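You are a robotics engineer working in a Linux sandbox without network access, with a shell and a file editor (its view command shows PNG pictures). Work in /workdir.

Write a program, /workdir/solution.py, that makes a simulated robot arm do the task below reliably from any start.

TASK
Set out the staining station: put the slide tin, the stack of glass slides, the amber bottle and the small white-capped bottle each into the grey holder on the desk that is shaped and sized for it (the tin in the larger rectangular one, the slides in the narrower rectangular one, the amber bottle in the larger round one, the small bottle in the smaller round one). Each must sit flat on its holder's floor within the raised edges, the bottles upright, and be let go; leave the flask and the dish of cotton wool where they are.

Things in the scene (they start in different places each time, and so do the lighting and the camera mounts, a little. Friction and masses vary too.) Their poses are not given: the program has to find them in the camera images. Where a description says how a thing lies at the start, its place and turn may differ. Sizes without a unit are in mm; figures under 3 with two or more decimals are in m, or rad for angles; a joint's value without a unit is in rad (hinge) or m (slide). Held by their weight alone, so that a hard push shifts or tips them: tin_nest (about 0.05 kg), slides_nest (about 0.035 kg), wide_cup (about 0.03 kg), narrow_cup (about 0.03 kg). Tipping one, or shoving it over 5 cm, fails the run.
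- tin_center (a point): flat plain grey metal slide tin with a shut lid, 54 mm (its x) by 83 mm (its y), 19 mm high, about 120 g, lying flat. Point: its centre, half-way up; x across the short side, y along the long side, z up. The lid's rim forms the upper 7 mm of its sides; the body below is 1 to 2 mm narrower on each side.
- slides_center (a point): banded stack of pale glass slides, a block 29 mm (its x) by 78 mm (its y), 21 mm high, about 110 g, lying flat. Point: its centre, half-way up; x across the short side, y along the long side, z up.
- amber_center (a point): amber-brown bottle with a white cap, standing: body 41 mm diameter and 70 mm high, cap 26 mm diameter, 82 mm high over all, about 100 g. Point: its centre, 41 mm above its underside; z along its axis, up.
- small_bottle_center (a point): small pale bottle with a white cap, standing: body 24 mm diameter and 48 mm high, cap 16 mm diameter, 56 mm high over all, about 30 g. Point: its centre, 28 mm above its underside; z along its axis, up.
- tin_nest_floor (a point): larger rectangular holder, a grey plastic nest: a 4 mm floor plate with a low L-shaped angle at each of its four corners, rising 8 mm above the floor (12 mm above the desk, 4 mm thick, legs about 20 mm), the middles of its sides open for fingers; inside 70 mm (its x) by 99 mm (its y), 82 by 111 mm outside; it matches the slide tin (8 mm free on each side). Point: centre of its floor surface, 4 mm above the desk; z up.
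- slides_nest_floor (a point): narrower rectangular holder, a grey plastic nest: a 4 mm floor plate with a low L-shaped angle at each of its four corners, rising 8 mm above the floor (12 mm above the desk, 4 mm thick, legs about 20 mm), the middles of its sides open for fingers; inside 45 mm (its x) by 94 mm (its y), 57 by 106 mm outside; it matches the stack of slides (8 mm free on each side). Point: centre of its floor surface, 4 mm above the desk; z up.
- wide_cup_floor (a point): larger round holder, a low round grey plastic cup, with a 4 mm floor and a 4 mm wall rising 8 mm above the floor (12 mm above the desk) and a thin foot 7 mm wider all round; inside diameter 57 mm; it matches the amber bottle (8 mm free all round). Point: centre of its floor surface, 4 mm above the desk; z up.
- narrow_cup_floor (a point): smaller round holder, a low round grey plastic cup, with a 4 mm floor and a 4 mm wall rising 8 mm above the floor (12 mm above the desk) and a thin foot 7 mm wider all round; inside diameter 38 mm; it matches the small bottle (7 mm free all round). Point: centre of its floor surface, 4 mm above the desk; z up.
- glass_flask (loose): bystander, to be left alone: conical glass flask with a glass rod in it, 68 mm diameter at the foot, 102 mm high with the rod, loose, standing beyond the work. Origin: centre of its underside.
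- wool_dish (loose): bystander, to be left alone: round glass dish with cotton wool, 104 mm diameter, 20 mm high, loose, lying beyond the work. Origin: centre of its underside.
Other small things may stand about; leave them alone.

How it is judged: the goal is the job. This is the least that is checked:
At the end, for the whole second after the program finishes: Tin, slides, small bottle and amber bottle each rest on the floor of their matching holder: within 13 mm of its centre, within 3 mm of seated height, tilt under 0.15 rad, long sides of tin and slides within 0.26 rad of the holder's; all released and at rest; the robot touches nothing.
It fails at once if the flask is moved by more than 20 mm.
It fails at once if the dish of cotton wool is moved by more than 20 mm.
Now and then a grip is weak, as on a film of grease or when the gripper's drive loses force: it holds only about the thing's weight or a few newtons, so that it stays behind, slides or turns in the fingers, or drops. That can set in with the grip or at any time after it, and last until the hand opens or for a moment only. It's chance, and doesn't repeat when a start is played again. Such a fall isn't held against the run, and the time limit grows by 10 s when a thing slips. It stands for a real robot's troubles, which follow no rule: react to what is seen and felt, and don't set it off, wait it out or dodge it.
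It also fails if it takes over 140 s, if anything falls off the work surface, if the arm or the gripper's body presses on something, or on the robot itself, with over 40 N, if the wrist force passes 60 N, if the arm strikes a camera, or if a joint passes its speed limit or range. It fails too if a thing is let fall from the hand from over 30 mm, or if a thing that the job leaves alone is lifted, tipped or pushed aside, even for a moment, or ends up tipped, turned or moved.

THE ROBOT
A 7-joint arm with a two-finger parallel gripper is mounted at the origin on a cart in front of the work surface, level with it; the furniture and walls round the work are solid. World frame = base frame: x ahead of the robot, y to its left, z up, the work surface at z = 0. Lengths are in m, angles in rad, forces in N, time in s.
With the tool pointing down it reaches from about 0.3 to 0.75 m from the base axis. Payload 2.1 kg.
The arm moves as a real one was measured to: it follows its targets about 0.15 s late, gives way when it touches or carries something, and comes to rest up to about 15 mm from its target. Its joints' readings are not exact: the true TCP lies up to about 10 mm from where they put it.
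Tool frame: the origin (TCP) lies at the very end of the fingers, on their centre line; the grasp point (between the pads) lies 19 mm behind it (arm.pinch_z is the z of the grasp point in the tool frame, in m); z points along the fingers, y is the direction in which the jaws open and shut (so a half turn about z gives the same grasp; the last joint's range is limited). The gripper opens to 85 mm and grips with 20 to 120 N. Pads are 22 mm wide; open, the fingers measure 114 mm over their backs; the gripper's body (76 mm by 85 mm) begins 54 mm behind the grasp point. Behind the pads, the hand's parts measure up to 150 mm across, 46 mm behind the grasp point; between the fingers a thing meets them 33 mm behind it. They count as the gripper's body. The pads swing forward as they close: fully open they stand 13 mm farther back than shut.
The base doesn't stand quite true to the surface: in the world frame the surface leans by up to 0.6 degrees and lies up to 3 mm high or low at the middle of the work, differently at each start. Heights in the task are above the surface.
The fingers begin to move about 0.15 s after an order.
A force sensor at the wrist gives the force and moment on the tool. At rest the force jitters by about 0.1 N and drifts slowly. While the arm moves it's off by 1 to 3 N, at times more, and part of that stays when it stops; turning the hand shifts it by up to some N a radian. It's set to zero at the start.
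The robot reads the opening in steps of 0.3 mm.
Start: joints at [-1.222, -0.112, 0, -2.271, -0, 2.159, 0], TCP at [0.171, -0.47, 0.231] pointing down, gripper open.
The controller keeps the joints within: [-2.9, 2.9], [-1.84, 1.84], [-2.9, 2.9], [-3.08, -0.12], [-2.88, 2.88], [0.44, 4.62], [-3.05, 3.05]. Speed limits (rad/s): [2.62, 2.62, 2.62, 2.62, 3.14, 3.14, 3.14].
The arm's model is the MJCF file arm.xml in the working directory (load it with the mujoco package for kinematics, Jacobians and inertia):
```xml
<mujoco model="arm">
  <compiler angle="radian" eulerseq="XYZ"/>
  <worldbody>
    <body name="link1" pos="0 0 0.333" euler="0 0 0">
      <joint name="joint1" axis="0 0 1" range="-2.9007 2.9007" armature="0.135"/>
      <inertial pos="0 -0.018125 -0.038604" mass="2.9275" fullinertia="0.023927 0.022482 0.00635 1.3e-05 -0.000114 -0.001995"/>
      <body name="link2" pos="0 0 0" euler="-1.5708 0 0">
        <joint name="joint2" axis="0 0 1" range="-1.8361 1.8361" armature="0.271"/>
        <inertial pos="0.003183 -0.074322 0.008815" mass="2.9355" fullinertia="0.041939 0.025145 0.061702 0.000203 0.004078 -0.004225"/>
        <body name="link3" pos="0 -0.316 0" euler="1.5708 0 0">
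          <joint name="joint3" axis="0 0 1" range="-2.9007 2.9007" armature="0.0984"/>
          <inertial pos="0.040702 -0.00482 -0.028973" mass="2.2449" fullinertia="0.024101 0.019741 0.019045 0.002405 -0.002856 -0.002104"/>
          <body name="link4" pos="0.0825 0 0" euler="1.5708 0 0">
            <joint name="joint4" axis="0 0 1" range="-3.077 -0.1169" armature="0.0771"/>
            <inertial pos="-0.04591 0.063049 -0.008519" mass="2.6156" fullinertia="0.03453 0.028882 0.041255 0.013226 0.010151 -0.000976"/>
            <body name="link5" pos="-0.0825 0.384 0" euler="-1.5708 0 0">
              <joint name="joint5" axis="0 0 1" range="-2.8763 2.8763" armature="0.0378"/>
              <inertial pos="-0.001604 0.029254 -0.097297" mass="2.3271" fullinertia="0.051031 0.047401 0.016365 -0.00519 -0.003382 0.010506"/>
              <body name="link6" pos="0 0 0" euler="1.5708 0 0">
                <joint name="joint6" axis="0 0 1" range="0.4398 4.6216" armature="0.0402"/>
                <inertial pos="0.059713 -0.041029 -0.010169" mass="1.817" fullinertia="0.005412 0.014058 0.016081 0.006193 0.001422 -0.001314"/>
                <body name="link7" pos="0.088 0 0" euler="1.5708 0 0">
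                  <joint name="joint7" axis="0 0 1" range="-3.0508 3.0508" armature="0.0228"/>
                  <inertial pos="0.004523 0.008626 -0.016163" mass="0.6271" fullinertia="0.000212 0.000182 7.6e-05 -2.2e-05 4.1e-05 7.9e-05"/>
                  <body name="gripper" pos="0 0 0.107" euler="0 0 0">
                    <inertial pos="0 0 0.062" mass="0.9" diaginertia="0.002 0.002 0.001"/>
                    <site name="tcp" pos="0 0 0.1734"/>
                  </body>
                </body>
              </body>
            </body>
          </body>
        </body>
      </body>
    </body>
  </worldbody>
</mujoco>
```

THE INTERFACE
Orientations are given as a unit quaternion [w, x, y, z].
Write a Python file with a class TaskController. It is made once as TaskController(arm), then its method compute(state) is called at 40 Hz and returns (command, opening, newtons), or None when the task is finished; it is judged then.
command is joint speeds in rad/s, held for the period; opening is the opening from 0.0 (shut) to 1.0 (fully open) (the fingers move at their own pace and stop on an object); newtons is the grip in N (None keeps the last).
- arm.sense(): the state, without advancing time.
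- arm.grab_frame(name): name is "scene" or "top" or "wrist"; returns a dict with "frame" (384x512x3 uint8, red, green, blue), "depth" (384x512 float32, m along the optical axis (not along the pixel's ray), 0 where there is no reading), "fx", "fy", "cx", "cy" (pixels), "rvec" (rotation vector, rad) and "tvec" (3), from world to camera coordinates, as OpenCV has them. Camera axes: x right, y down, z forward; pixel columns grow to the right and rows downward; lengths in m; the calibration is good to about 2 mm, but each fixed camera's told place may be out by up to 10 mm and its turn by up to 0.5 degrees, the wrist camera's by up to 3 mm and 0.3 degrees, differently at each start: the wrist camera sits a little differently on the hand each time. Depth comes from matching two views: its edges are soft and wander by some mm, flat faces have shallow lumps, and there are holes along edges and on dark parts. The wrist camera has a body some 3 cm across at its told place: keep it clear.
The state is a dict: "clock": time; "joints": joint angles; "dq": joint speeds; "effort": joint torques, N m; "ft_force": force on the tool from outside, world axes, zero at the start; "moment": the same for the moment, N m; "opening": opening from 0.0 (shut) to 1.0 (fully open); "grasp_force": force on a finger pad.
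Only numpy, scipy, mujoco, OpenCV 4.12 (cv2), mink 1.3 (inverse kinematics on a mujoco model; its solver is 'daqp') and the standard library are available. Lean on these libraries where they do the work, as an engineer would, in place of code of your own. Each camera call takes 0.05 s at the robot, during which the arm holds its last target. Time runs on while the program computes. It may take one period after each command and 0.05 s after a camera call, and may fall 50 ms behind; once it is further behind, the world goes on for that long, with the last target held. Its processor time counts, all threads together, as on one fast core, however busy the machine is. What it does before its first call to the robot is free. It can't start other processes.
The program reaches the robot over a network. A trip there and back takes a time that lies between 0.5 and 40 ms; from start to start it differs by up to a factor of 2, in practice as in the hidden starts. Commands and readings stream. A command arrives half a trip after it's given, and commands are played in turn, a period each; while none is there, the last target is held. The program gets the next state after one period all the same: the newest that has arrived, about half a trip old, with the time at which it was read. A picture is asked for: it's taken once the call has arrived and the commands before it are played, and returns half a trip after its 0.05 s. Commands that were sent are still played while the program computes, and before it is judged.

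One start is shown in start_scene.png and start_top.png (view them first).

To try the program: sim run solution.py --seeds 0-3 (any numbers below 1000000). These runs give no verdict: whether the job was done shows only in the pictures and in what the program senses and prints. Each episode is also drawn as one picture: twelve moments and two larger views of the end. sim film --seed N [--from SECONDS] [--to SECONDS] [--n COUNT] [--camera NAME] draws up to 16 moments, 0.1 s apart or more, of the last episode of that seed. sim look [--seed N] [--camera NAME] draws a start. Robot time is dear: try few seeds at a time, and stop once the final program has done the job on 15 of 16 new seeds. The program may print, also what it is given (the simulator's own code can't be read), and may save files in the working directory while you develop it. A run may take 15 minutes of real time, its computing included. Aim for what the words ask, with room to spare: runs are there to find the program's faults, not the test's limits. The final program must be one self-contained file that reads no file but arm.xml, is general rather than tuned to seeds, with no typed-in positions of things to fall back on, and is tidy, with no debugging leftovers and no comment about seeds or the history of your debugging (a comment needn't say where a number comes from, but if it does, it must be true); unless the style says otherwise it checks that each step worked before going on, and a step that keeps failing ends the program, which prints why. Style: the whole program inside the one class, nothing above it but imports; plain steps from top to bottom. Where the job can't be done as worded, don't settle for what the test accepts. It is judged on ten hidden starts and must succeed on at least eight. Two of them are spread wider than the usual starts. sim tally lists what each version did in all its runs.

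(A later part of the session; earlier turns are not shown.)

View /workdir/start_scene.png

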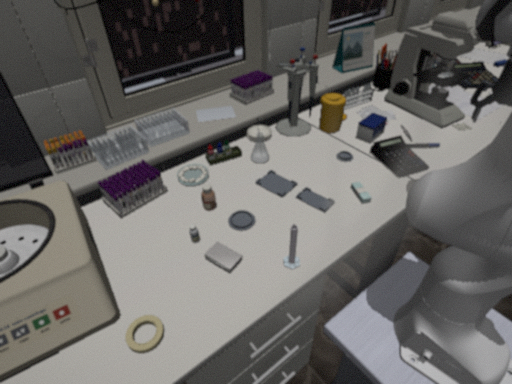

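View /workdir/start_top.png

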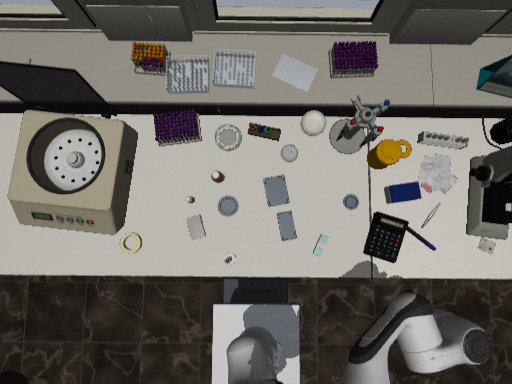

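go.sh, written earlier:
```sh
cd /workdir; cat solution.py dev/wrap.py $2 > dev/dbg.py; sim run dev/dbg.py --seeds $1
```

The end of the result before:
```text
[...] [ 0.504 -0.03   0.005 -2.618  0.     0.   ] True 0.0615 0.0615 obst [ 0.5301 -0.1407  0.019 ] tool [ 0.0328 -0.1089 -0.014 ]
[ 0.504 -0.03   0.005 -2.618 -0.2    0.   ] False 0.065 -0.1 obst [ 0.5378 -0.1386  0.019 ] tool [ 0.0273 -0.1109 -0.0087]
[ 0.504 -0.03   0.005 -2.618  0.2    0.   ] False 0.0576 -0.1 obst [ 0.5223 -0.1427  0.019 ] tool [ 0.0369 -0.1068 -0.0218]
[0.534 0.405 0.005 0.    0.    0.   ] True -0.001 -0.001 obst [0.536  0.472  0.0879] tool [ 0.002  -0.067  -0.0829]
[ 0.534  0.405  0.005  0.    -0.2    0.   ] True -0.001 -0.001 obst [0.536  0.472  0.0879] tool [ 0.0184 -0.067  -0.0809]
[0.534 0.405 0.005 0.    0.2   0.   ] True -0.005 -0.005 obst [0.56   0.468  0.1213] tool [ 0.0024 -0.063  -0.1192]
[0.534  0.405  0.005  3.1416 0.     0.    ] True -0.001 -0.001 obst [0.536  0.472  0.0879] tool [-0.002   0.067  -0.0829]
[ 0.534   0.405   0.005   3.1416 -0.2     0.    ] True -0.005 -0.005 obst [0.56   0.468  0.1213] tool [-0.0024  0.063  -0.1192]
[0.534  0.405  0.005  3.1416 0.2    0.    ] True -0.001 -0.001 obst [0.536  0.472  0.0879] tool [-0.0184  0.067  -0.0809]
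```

```bash
cd /workdir && cat -n solution.py | sed -n 1,480p
```

```bash
cd /workdir && cat -n solution.py | sed -n 481,1000p
```

```bash
cd /workdir && for f in dev/go.sh dev/ed.py dev/wrap.py dev/topple.py dev/drop.py dev/t2.py dev/surv.py; do echo "== $f"; cat $f; done; ls data | head -80; sim tally | tail -30
```

```text
     1	import itertools
     2	from collections import deque
     3	from types import SimpleNamespace
     4	
     5	import cv2
     6	import mink
     7	import mujoco
     8	import numpy as np
     9	from scipy.optimize import least_squares
    10	from scipy.spatial import cKDTree
    11	from scipy.spatial.transform import Rotation
    12	
    13	
    14	class TaskController:
    15	    """Sets the tin, the slides and the two bottles into their holders.
    16	
    17	    Everything is measured in the wrist camera's depth, in a frame levelled on the desk.
    18	    A place of the hand is (x, y, z, yaw, pitch, roll), pitch being about the jaws' axis.
    19	    A thing's or holder's frame is at the centre of its underside, x along its long side.
    20	    The steps are generators that yield one command per period.
    21	    """
    22	
    23	    DT = 0.025
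    24	    SPEED_LIMITS = np.array([2.62, 2.62, 2.62, 2.62, 3.14, 3.14, 3.14])
    25	    # An approximate model of the arm's springs, dampers and dry friction, for feed-forward.
    26	    JOINT_SPRING = np.diag([40.0, 30.0, 50.0, 26.0, 35.0, 25.0, 11.0])
    27	    JOINT_DAMPER = np.diag([4.0, 6.0, 4.5, 5.0, 3.0, 2.0, 1.0])
    28	    FLANGE_SPRING = np.diag([750.0] * 3 + [14.0] * 3)
    29	    FLANGE_DAMPER = np.diag([36.0] * 3 + [2.0] * 3)
    30	    FRICTION = np.array([0.8, 1.15, 0.6, 0.9, 0.78, 0.9, 0.49])
    31	    JAW_SPAN = 0.085
    32	    GRIP_FORCE = 40.0
    33	    FLOOR = 0.004                      # a holder's floor above the desk
    34	    RIM = 0.012                        # its raised edges above the desk
    35	    MAP = (0.18, -0.60, 0.86, 0.60)    # mapped part of the desk: x, y least; x, y most
    36	    VIEWS = [(x, y, 0.32, 0, 0, 0) for x, y in
    37	             ((0.39, -0.24), (0.39, 0.0), (0.39, 0.24), (0.55, 0.24), (0.55, 0.0), (0.55, -0.22))]
    38	    MOST_TRIM = np.array([0.02, 0.02, 0.025, 0.1, 0.1, 0.1])
    39	    TRIES = 6
    40	
    41	    class Retry(Exception):
    42	        """A step did not work; the thing has to be looked for and taken again."""
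    43	
    44	    class Stop(Exception):
    45	        """The job cannot go on."""
    46	
    47	    def __init__(self, arm):
    48	        cv2.setNumThreads(1)
    49	        self.arm = arm
    50	        self.rng = np.random.default_rng(0)
    51	
    52	        # A part is (bottom, top, half length, half width) or (bottom, top, radius), sized
    53	        # as it shows in the depth pictures.
    54	        # `tips` is how far above the underside the finger tips go.
    55	        self.things = [
    56	            self.new_thing("tin", tips=0.001, holder=self.new_nest("tin nest", 0.099, 0.070),
    57	                           parts=[(0, 0.019, 0.040, 0.0255), (0.012, 0.019, 0.0415, 0.027)]),
    58	            self.new_thing("slides", tips=0.003, holder=self.new_nest("slides nest", 0.094, 0.045),
    59	                           parts=[(0, 0.021, 0.0385, 0.0136)]),
    60	            self.new_thing("small bottle", tips=0.018, holder=self.new_cup("narrow cup", 0.038),
    61	                           parts=[(0, 0.041, 0.012), (0, 0.056, 0.008)]),
    62	            self.new_thing("amber bottle", tips=0.037, holder=self.new_cup("wide cup", 0.057),
    63	                           parts=[(0, 0.057, 0.0205), (0, 0.082, 0.013)]),
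    64	        ]
    65	        self.items = self.things + [thing.holder for thing in self.things]
    66	
    67	        model = mujoco.MjModel.from_xml_path("arm.xml")
    68	        self.reading = mink.Configuration(model)
    69	        self.target = mink.Configuration(model)
    70	        self.hand_task = mink.FrameTask("tcp", "site", position_cost=1.0, orientation_cost=0.3)
    71	        self.posture_task = mink.PostureTask(model, cost=[0, 0, 0.01, 0, 0, 0, 0], gain=0.05)
    72	        self.posture_task.set_target(np.zeros(7))
    73	        speeds = {f"joint{i + 1}": 0.7 * v for i, v in enumerate(self.SPEED_LIMITS)}
    74	        self.limits = [mink.ConfigurationLimit(model, min_distance_from_limits=0.05),
    75	                       mink.VelocityLimit(model, speeds)]
    76	
    77	        self.state = None
    78	        self.lean = np.eye(3)           # turn from the joint readings' frame to the desk's
    79	        self.desk_z = 0.0               # the desk's height under the hand, by the readings
    80	        self.aim = None                 # the place the hand is meant to be at
    81	        self.trim = np.zeros(6)         # added to the aim to take out the error that is left
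    82	        self.lead = np.zeros(7)         # how far the joint targets run ahead of the path
    83	        self.speeds = np.zeros(7)
    84	        self.trail = deque(maxlen=6)    # the aims over the time by which the arm lags
    85	        self.forces = deque(maxlen=3)
    86	        self.opening = 1.0
    87	        self.mount = None               # the hand in the wrist camera's frame
    88	        self.camera_shift = 0.0         # how far aside the wrist camera sees the jaws' middle
    89	        self.scenery = None             # points on top of all but the four things
    90	        self.job = self.do_job()
    91	
    92	    def compute(self, state):
    93	        self.state = state
    94	        self.forces.append(np.array(state["ft_force"]))
    95	        try:
    96	            return next(self.job, None)
    97	        except self.Stop as reason:
    98	            print(f"Stopped: {reason}")
    99	            return None
   100	
   101	    # ---------------------------------------------------------------- the job
   102	
   103	    def do_job(self):
   104	        yield from self.survey()
   105	        while todo := [thing for thing in self.things if not thing.done]:
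   106	            thing = self.choose(todo)
   107	            thing.tries += 1
   108	            if thing.tries > self.TRIES:
   109	                raise self.Stop(f"{thing.name} not in its holder after {self.TRIES} tries")
   110	            try:
   111	                yield from self.put_in_holder(thing)
   112	                thing.done = True
   113	                print(f"{self.state['clock']:.1f} s: {thing.name} seen seated in its holder")
   114	            except self.Retry as reason:
   115	                print(f"{self.state['clock']:.1f} s: {thing.name} to be tried again: {reason}")
   116	                yield from self.find_again(thing)
   117	        yield from self.move(self.at_least(self.aim, 0.16))
   118	        yield from self.wait(0.3)
   119	        print("The staining station is set out.")
   120	
   121	    def put_in_holder(self, thing):
   122	        yield from self.inspect(thing)
   123	        # A toppled bottle is stood up first; it may have to be turned before that.
   124	        for _ in range(2):
   125	            if self.is_toppled(thing):
   126	                yield from self.pick(thing)
   127	                yield from self.set_aside(thing, upright=self.is_leaning(self.aim))
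   128	                yield from self.inspect(thing)
   129	        if self.is_toppled(thing):
   130	            raise self.Retry("it still lies on its side")
   131	        if not self.is_seated(thing):
   132	            yield from self.pick(thing)
   133	            yield from self.place(thing)
   134	            yield from self.inspect(thing)
   135	        if not self.is_seated(thing):
   136	            raise self.Retry("it does not sit flat in its holder")
   137	
   138	    def survey(self):
   139	        """Look over the desk; find the things, the holders and what stands in the way."""
   140	        self.target.update(self.state["joints"])
   141	        self.aim = self.hand_place()
   142	        self.calibrate(self.arm.grab_frame("wrist"))
   143	        overhead, _ = self.points_of(self.arm.grab_frame("top"))
   144	        clouds = []
   145	        for view in self.VIEWS:
   146	            yield from self.move(view)
   147	            yield from self.wait(0.25)
   148	            clouds.append(self.look()[0])
   149	
   150	        heights = self.fuse(clouds)
   151	        for item in self.items:
   152	            item.pose, item.from_survey = self.locate(item, heights, clouds), True
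   153	        self.scenery = self.scenery_from(clouds, self.lined_up(overhead.reshape(-1, 3), heights))
   154	
   155	    def choose(self, todo):
   156	        """The first thing of the order of work that leaves the hand most room throughout."""
   157	        poses = [thing.pose for thing in todo]
   158	        known, best = {}, None
   159	        for order in itertools.permutations(todo):
   160	            rooms = []
   161	            for count, thing in enumerate(order):
   162	                case = thing.name, frozenset(other.name for other in order[:count])
   163	                if case not in known:
   164	                    known[case] = min(self.plan_grasp(thing)[2], 0.012)
   165	                rooms.append(known[case])
   166	                thing.pose = thing.holder.pose @ self.rigid([0, 0, 0], [0, 0, self.FLOOR])
   167	            for thing, pose in zip(todo, poses):
   168	                thing.pose = pose
   169	            if best is None or sorted(rooms) > best[0]:
   170	                best = sorted(rooms), order[0]
   171	            if min(rooms) == 0.012:
   172	                break
   173	        return best[1]
   174	
   175	    def inspect(self, thing):
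   176	        """Hover over the thing and measure how it lies."""
   177	        hover, gap, _ = self.plan_grasp(thing)
   178	        top = self.into_world(thing.pose, thing.surface)[:, 2].max()
   179	        hover[2], hover[4:] = max(top + 0.03, 0.07), 0.0
   180	        while hover[2] < 0.2 and self.room([hover], gap, self.obstacles()) < 0.008:
   181	            hover[2] += 0.01
   182	        yield from self.travel(hover, gap)
   183	        yield from self.wait(0.25)
   184	        cloud, _ = self.look()
   185	        stance = thing.stances[int(self.is_toppled(thing))]
   186	        pose, misfit = self.match_near(cloud, self.centre(thing)[:2], 0.03, 0.002, stance)
   187	        if misfit > 0.5:
   188	            raise self.Retry("it is not where it was expected")
   189	        pose, share = self.fit(thing, cloud, pose, reach=0.01)
   190	        if share < 0.7:
   191	            raise self.Retry("what lies there does not have its shape")
   192	        self.note_close_look(thing, pose)
   193	
   194	    def is_toppled(self, thing):
   195	        return thing.round and thing.pose[2, 2] < 0.7
   196	
   197	    def is_seated(self, thing):
   198	        seat = np.linalg.inv(thing.holder.pose) @ thing.pose
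   199	        return (np.linalg.norm(seat[:2, 3]) < 0.010 and abs(seat[2, 3] - self.FLOOR) < 0.0025
   200	                and seat[2, 2] > np.cos(0.12) and (thing.round or abs(seat[1, 0]) < 0.18))
   201	
   202	    def pick(self, thing):
   203	        """Grip the thing, lift it a little and see that it has come along."""
   204	        grasp, gap, room = self.plan_grasp(thing)
   205	        if room < 0.0:
   206	            raise self.Retry("there is no room for the hand round it or its holder")
   207	        yield from self.travel(self.backed_off(grasp, self.aim[2] - grasp[2]), gap)
   208	        yield from self.settle(0.002)
   209	        if self.is_leaning(grasp):
   210	            # The joint readings err differently with the hand aslant, so measure once more.
   211	            pose, share = self.fit(thing, self.look()[0], thing.pose, reach=0.015)
   212	            if share > 0.7:
   213	                grasp[:3] += self.into_world(pose, thing.middle) - self.centre(thing)
   214	                grasp[2] = max(grasp[2], 0.0135 * abs(np.sin(grasp[4])))
   215	                thing.pose = pose
   216	            yield from self.move(self.backed_off(grasp, 0.04))
   217	            yield from self.settle(0.002)
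   218	        touched = yield from self.move(grasp, speed=0.06, force=10.0)
   219	        if touched and self.hand_place()[2] > grasp[2] + 0.004:
   220	            yield from self.move(self.backed_off(grasp, 0.07))
   221	            raise self.Retry("the fingers met something on the way down")
   222	        if not touched:
   223	            yield from self.settle(0.0015)
   224	
   225	        yield from self.set_jaws(0.0)
   226	        if abs(self.jaw_gap() - thing.width) > 0.005:
   227	            yield from self.let_go(thing)
   228	            raise self.Retry("the fingers did not close on it")
   229	        gripped = np.linalg.inv(self.pose_of(self.hand_place())) @ thing.pose
   230	        gripped[1, 3] -= self.into_world(gripped, thing.middle)[1]
   231	        thing.in_hand = gripped
   232	
   233	        grasp = self.aim.copy()
   234	        yield from self.move(self.raised(grasp, 0.02), speed=0.05, held=thing)
   235	        yield from self.wait(0.2)
   236	        self.look_in_hand(thing)
   237	        shift = self.into_world(thing.in_hand, thing.surface) - self.into_world(gripped, thing.surface)
   238	        if shift[:, 2].max() > (0.015 if self.is_toppled(thing) else 0.007):
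   239	            yield from self.move(grasp, speed=0.03, force=5.0)
   240	            yield from self.let_go(thing)
   241	            raise self.Retry("it slid in the fingers")
   242	
   243	    def place(self, thing):
   244	        """Carry the thing over its holder, line the two up, set it down and let go."""
   245	        for _ in range(2):
   246	            seat = yield from self.seat_for(thing)
   247	            yield from self.travel(self.raised(seat, 0.03), held=thing)
   248	            yield from self.wait(0.25)
   249	            self.measure_holder(thing.holder, self.look_in_hand(thing))
   250	            seat = yield from self.seat_for(thing, most_turn=0.2 if thing.round else np.pi / 2)
   251	            lowest = yield from self.set_down(thing, seat)
   252	            if lowest < self.FLOOR + 0.0025 and thing.pose[2, 2] > np.cos(0.15 if thing.round else 0.45):
   253	                break
   254	        yield from self.let_go(thing)
   255	
   256	    def seat_for(self, thing, most_turn=np.inf):
   257	        """The place that seats the held thing; if there is none, put it down to take it anew."""
   258	        seat, room = self.plan_release(thing, thing.in_hand, most_turn)
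   259	        if room < 0.0:
   260	            yield from self.set_aside(thing, upright=True)
   261	            raise self.Retry("the way it was held left no room at its holder")
   262	        return seat
   263	
   264	    def set_aside(self, thing, upright):
   265	        """Put the held thing on a free spot of the desk: upright, or lying as it is held."""
   266	        spot = self.plan_spot(thing, upright)
   267	        yield from self.travel(self.raised(self.resting_on_desk(thing, *spot, upright), 0.03), held=thing)
   268	        yield from self.wait(0.25)
   269	        self.look_in_hand(thing)
   270	        yield from self.set_down(thing, self.resting_on_desk(thing, *spot, upright))
   271	        yield from self.let_go(thing)
   272	
   273	    def set_down(self, thing, seat):
   274	        """Lower the thing until it touches; tell how high its lowest point is seen to be."""
   275	        touched = yield from self.move(self.raised(seat, 0.015), speed=0.05, force=8.0, held=thing)
   276	        if not touched:
   277	            yield from self.settle(0.001)
   278	            yield from self.move(self.raised(seat, -0.004), speed=0.014, force=3.5, held=thing)
   279	        yield from self.wait(0.1)
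   280	        self.look_in_hand(thing)
   281	        return self.into_world(thing.pose, thing.surface)[:, 2].min()
   282	
   283	    def let_go(self, thing):
   284	        """Open just clear of the thing and draw the hand back."""
   285	        gap = min(max(self.jaw_gap(), thing.width) + 0.018, self.JAW_SPAN)
   286	        yield from self.set_jaws(gap / self.JAW_SPAN)
   287	        thing.in_hand = None
   288	        top = self.into_world(thing.pose, thing.surface)[:, 2].max()
   289	        yield from self.move(self.backed_off(self.aim, max(top + 0.025 - self.aim[2], 0.02)), speed=0.1)
   290	
   291	    def find_again(self, thing):
   292	        """Look for a thing that may have fallen: below the hand first, then all over.
   293	        Whatever it may have knocked is checked again afterwards."""
   294	        thing.in_hand = None
   295	        x, y = self.aim[:2]
   296	        others = self.obstacles(thing)
   297	        others = cKDTree(others[others[:, 2] > self.RIM + 0.004, :2])
   298	        yield from self.move(self.at_least(self.aim, 0.12))
   299	        in_reach = min(1.0, 0.66 / np.hypot(x, y))
   300	        for view in [(x * in_reach, y * in_reach, 0.22, self.aim[3], 0, 0)] + self.VIEWS:
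   301	            yield from self.travel(view, self.JAW_SPAN)
   302	            yield from self.wait(0.4)
   303	            cloud, _ = self.look()
   304	            cloud = cloud[np.isinf(others.query(cloud[:, :2], distance_upper_bound=0.008)[0])]
   305	            heights = self.height_map(cloud, self.MAP, 0.003)
   306	            pose, misfit = min((self.match(heights, self.MAP[:2], 0.003, stance, least_seen=0.6)
   307	                                for stance in thing.stances), key=lambda found: found[1])
   308	            if misfit < 0.45:
   309	                pose, share = self.fit(thing, cloud, pose, reach=0.01)
   310	                if share > 0.75:
   311	                    break
   312	        else:
   313	            raise self.Stop(f"{thing.name} not found again, or it lies in a way the hand cannot use")
   314	        if not 0.28 < np.linalg.norm(pose[:2, 3]) < 0.78:
   315	            raise self.Stop(f"{thing.name} out of reach")
   316	        thing.pose, thing.from_survey = pose, False
   317	        for other in self.things:
   318	            if np.linalg.norm(other.pose[:2, 3] - [(x, y), pose[:2, 3]], axis=1).min() < 0.1:
   319	                other.done = False
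   320	
   321	    # ---------------------------------------------------------------- planning
   322	
   323	    def plan_grasp(self, thing):
   324	        """The roomiest way to take the thing: the hand's place, the jaws' gap, and the least
   325	        room there or at the holder."""
   326	        toppled = self.is_toppled(thing)
   327	        options = self.toppled_grasps(thing) if toppled else self.upright_grasps(thing)
   328	        obstacles = self.obstacles(thing)
   329	        at_holder, plans = {}, []
   330	        for option, gap in options:
   331	            place, pitch = self.unwound(option), option[4]
   332	            if pitch not in at_holder:
   333	                hold = np.linalg.inv(self.pose_of([0, 0, thing.tips, 0, pitch, 0]))
   334	                at_holder[pitch] = 0.1 if toppled else self.plan_release(thing, hold)[1]
   335	            here = self.room_at(place, gap, obstacles)
   336	            merit = self.merit(place, here) + 5 * min(at_holder[pitch], 0.012)
   337	            merit += 0.2 * min(gap - thing.width, 0.028)
   338	            if toppled:
   339	                merit += 0.1 * (self.is_leaning(place) and here > 0.005)
   340	            else:
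   341	                off_centre = np.linalg.norm(place[:2] - self.centre(thing)[:2])
   342	                merit -= 1.2 * off_centre + 0.025 * self.is_leaning(place)
   343	            plans.append((merit, place, gap, min(here, at_holder[pitch])))
   344	        return max(plans, key=lambda plan: plan[0])[1:]
   345	
   346	    def upright_grasps(self, thing):
   347	        """Places and gaps to choose from. A block leaves only two yaws, so to get past things
   348	        the hand may also lean, shift along it, or stand to one side and draw it in on closing."""
   349	        centre = self.centre(thing)
   350	        height = self.into_world(thing.pose, [0, 0, thing.tips])[2]
   351	        usual, narrow, wide = np.minimum(thing.width + np.array([0.028, 0.016, 0.042]), self.JAW_SPAN)
   352	        pitches, shifts = [0], [(0, 0, usual), (0, 0, narrow)]
   353	        if not thing.round:
   354	            aside = (wide - thing.width) / 2 - 0.007
   355	            pitches += [-0.2, 0.2]
   356	            shifts += [(-0.015, 0, narrow), (0.015, 0, narrow), (0, -aside, wide), (0, aside, wide)]
   357	        for yaw, pitch, (x, y, gap) in itertools.product(self.yaws(thing, thing.pose), pitches, shifts):
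   358	            spot = self.into_world(self.rigid([0, 0, yaw], centre), [x, y, 0])
   359	            yield [*spot[:2], height + 0.01 * abs(pitch), yaw, pitch, 0], gap
   360	
   361	    def toppled_grasps(self, thing):
   362	        """Places and gaps to choose from. Taken aslant from the cap's side, a bottle stands up
   363	        when the hand pitches over; taken from above, it can only be turned."""
   364	        x, y, z = self.centre(thing)
   365	        yaw = np.arctan2(-thing.pose[1, 2], -thing.pose[0, 2])
   366	        aslant = self.backed_off([x, y, z, yaw, -np.pi / 4, 0], np.clip(0.0095 - z, -0.006, 0))
   367	        from_above = [[x, y, z - 0.009, yaw + turn, 0, 0] for turn in (0, np.pi)]
   368	        return itertools.product([aslant] + from_above, (thing.width + 0.028, thing.width + 0.016))
   369	
   370	    def plan_release(self, thing, in_hand, most_turn=np.inf):
   371	        """The roomiest place of the hand that seats the thing in its holder, and the room.
   372	        Beside a wall the hand may roll a little and set a block down on one long edge."""
   373	        pitch = self.righting_pitch(in_hand)
   374	        twist = 0.0 if thing.round else self.yaw_of(self.pose_of([0, 0, 0, 0, pitch, 0]) @ in_hand)
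   375	        floor = thing.holder.pose[:3, 3] + [0, 0, self.FLOOR]
   376	        obstacles = self.obstacles(thing)
   377	        own = (obstacles[:, 2] < self.RIM + 0.004) & (
   378	            np.linalg.norm(obstacles[:, :2] - floor[:2], axis=1) < thing.holder.radius + 0.008)
   379	        rolls = [0] if thing.round else [0, -0.16, 0.16]
   380	        plans = []
   381	        for yaw, roll in itertools.product(self.yaws(thing, thing.holder.pose) - twist, rolls):
   382	            place = self.unwound(self.resting_on(floor, thing, in_hand, [yaw, pitch, roll]))
   383	            room = self.room_at(place, thing.width + 0.018, obstacles[~own])
   384	            too_far = abs(self.wrapped(place[3] - self.aim[3])) > most_turn
   385	            plans.append((self.merit(place, room) - 0.1 * abs(roll) - 2 * too_far, place, room))
   386	        return max(plans, key=lambda plan: plan[0])[1:]
   387	
   388	    def plan_spot(self, thing, upright):
   389	        """A place on bare desk for the held thing, the hand turned across the arm's heading,
   390	        which is the way that it can lean anywhere."""
   391	        obstacles = self.obstacles(thing)
   392	        holders = [other.holder for other in self.things]
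   393	        plans = []
   394	        xs, ys = np.arange(0.40, 0.62, 0.03), np.arange(-0.3, 0.31, 0.03)
   395	        for x, y, side in itertools.product(xs, ys, (-1, 1)):
   396	            if any(np.linalg.norm(h.pose[:2, 3] - [x, y]) < h.radius + 0.03 for h in holders):
   397	                continue
   398	            yaw = np.arctan2(y, x) + side * np.pi / 2
   399	            place = self.resting_on_desk(thing, x, y, yaw, upright)
   400	            room = self.room([place], thing.width + 0.028, obstacles, thing)
   401	            if not upright:
   402	                next_grasp = [x, y, 0.012, yaw + np.pi * (thing.in_hand[0, 2] > 0), -np.pi / 4, 0]
   403	                room = min(room, self.room([next_grasp], thing.width + 0.028, obstacles))
   404	            way = np.linalg.norm(place[:2] - self.aim[:2]) + 0.05 * abs(yaw - self.aim[3])
   405	            plans.append((min(room, 0.025) - 0.03 * way, x, y, yaw))
   406	        return max(plans)[1:]
   407	
   408	    def resting_on_desk(self, thing, x, y, yaw, upright):
   409	        pitch = np.clip(self.righting_pitch(thing.in_hand), -0.95, 0.95) if upright else 0.0
   410	        place = self.resting_on([x, y, 0], thing, thing.in_hand, [yaw, pitch, 0])
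   411	        place[:2] = x, y
   412	        return place
   413	
   414	    def resting_on(self, point, thing, in_hand, angles):
   415	        """The place with these angles at which the held thing stands on the point's level,
   416	        the centre of its underside over the point."""
   417	        pose = self.pose_of([0, 0, 0, *angles]) @ in_hand
   418	        lowest = self.into_world(pose, thing.surface)[:, 2].min()
   419	        return np.array([*(point - np.array([*pose[:2, 3], lowest])), *angles])
   420	
   421	    @staticmethod
   422	    def righting_pitch(in_hand):
   423	        return -np.arctan2(in_hand[0, 2], -in_hand[2, 2])
   424	
   425	    def yaws(self, thing, pose):
   426	        if thing.round:
   427	            return np.arange(24) * np.pi / 12
   428	        return self.yaw_of(pose) + np.array([0, np.pi])
   429	
   430	    def merit(self, place, room):
   431	        """Room counts most; then a wrist near the middle of its range and a short turn."""
   432	        turns = abs(place[3] - np.arctan2(place[1], place[0])) + abs(place[3] - self.aim[3])
   433	        return min(room, 0.025) + 4 * min(room, 0.01) - 0.002 * turns
   434	
   435	    def is_reachable(self, place):
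   436	        """Whether the arm gets there clear of its joints' limits and its wrist's singularity."""
   437	        heading = np.arctan2(place[1], place[0])
   438	        wrist = abs(place[3] - heading)
   439	        if not self.is_leaning(place):
   440	            return wrist < 2.85
   441	        outward, sideways, up = -0.28 * self.pose_of([0, 0, 0, place[3] - heading, *place[4:]])[:3, 2]
   442	        reach = np.hypot(np.hypot(*place[:2]) + outward, sideways)
   443	        return wrist < 2.5 and up > 0.185 and outward > -0.07 and 0.35 < reach < 0.74
   444	
   445	    def room_at(self, place, gap, obstacles):
   446	        """The room for the hand at a place and on its way down to it; none if out of reach."""
   447	        if not self.is_reachable(place):
   448	            return -0.1
   449	        rises = np.arange(0, 0.15, 0.035) if self.is_leaning(place) else [0]
   450	        return self.room([self.raised(place, rise) for rise in rises], gap, obstacles)
   451	
   452	    def obstacles(self, but=None):
   453	        return np.vstack([self.scenery] + [self.into_world(thing.pose, thing.surface)
   454	                                           for thing in self.things if thing is not but])
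   455	
   456	    def room(self, places, gap, obstacles, held=None):
   457	        """Least distance from the obstacles to the hand, and to all that lies behind it."""
   458	        # Each block, in the tool frame: its turn about z; its centre's x and y and its half
   459	        # sizes, along the turned axes; a radius added all round; the z of its front.
   460	        blocks = [(0, -0.09, -0.035, 0.040, 0.065, 0.030, -0.225),                # forearm's end
   461	                  (np.pi / 4, 0.05, 0, 0.042, 0.033, 0, -0.175),                  # last link's bulge
   462	                  (0, 0, 0, 0, 0, 0.048, -0.120),                                 # last link
   463	                  (0, -0.072, -0.010, 0, 0, 0.025, -0.120),                       # camera
   464	                  (0, 0, 0, 0.038, 0.043, 0, -0.070),                             # gripper's body
   465	                  (0, 0, 0, 0.020, 0.068, 0, -0.070),                             # knuckles
   466	                  (0, 0, 0, 0.020, max(gap / 2 + 0.033, 0.054), 0, -0.042),       # links
   467	                  (0, 0, 0, 0.012, gap / 2 + 0.015, 0, 0.0)]                      # fingers
   468	        if held is not None:
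   469	            body = self.into_world(held.in_hand, held.surface)
   470	            low, high = body.min(0), body.max(0)
   471	            blocks.append((0, *(low + high)[:2] / 2, *(high - low)[:2] / 2, 0, high[2]))
   472	        blocks = np.array(blocks)
   473	        least = 0.1
   474	        for place in places:
   475	            blocks[0, 0] = place[3] - np.arctan2(place[1], place[0])    # it turns with the arm
   476	            within = np.where(obstacles[:, 2] > 0.18, 0.25, 0.14) + 0.3 * abs(place[4])
   477	            near = np.linalg.norm(obstacles[:, :2] - place[:2], axis=1) < within
   478	            x, y, z = self.into(self.pose_of(place), obstacles[near]).T[..., None]
   479	            cos, sin = np.cos(blocks[:, 0]), np.sin(blocks[:, 0])
   480	            flat = np.dstack([x * cos + y * sin, y * cos - x * sin]) - blocks[:, 1:3]
```

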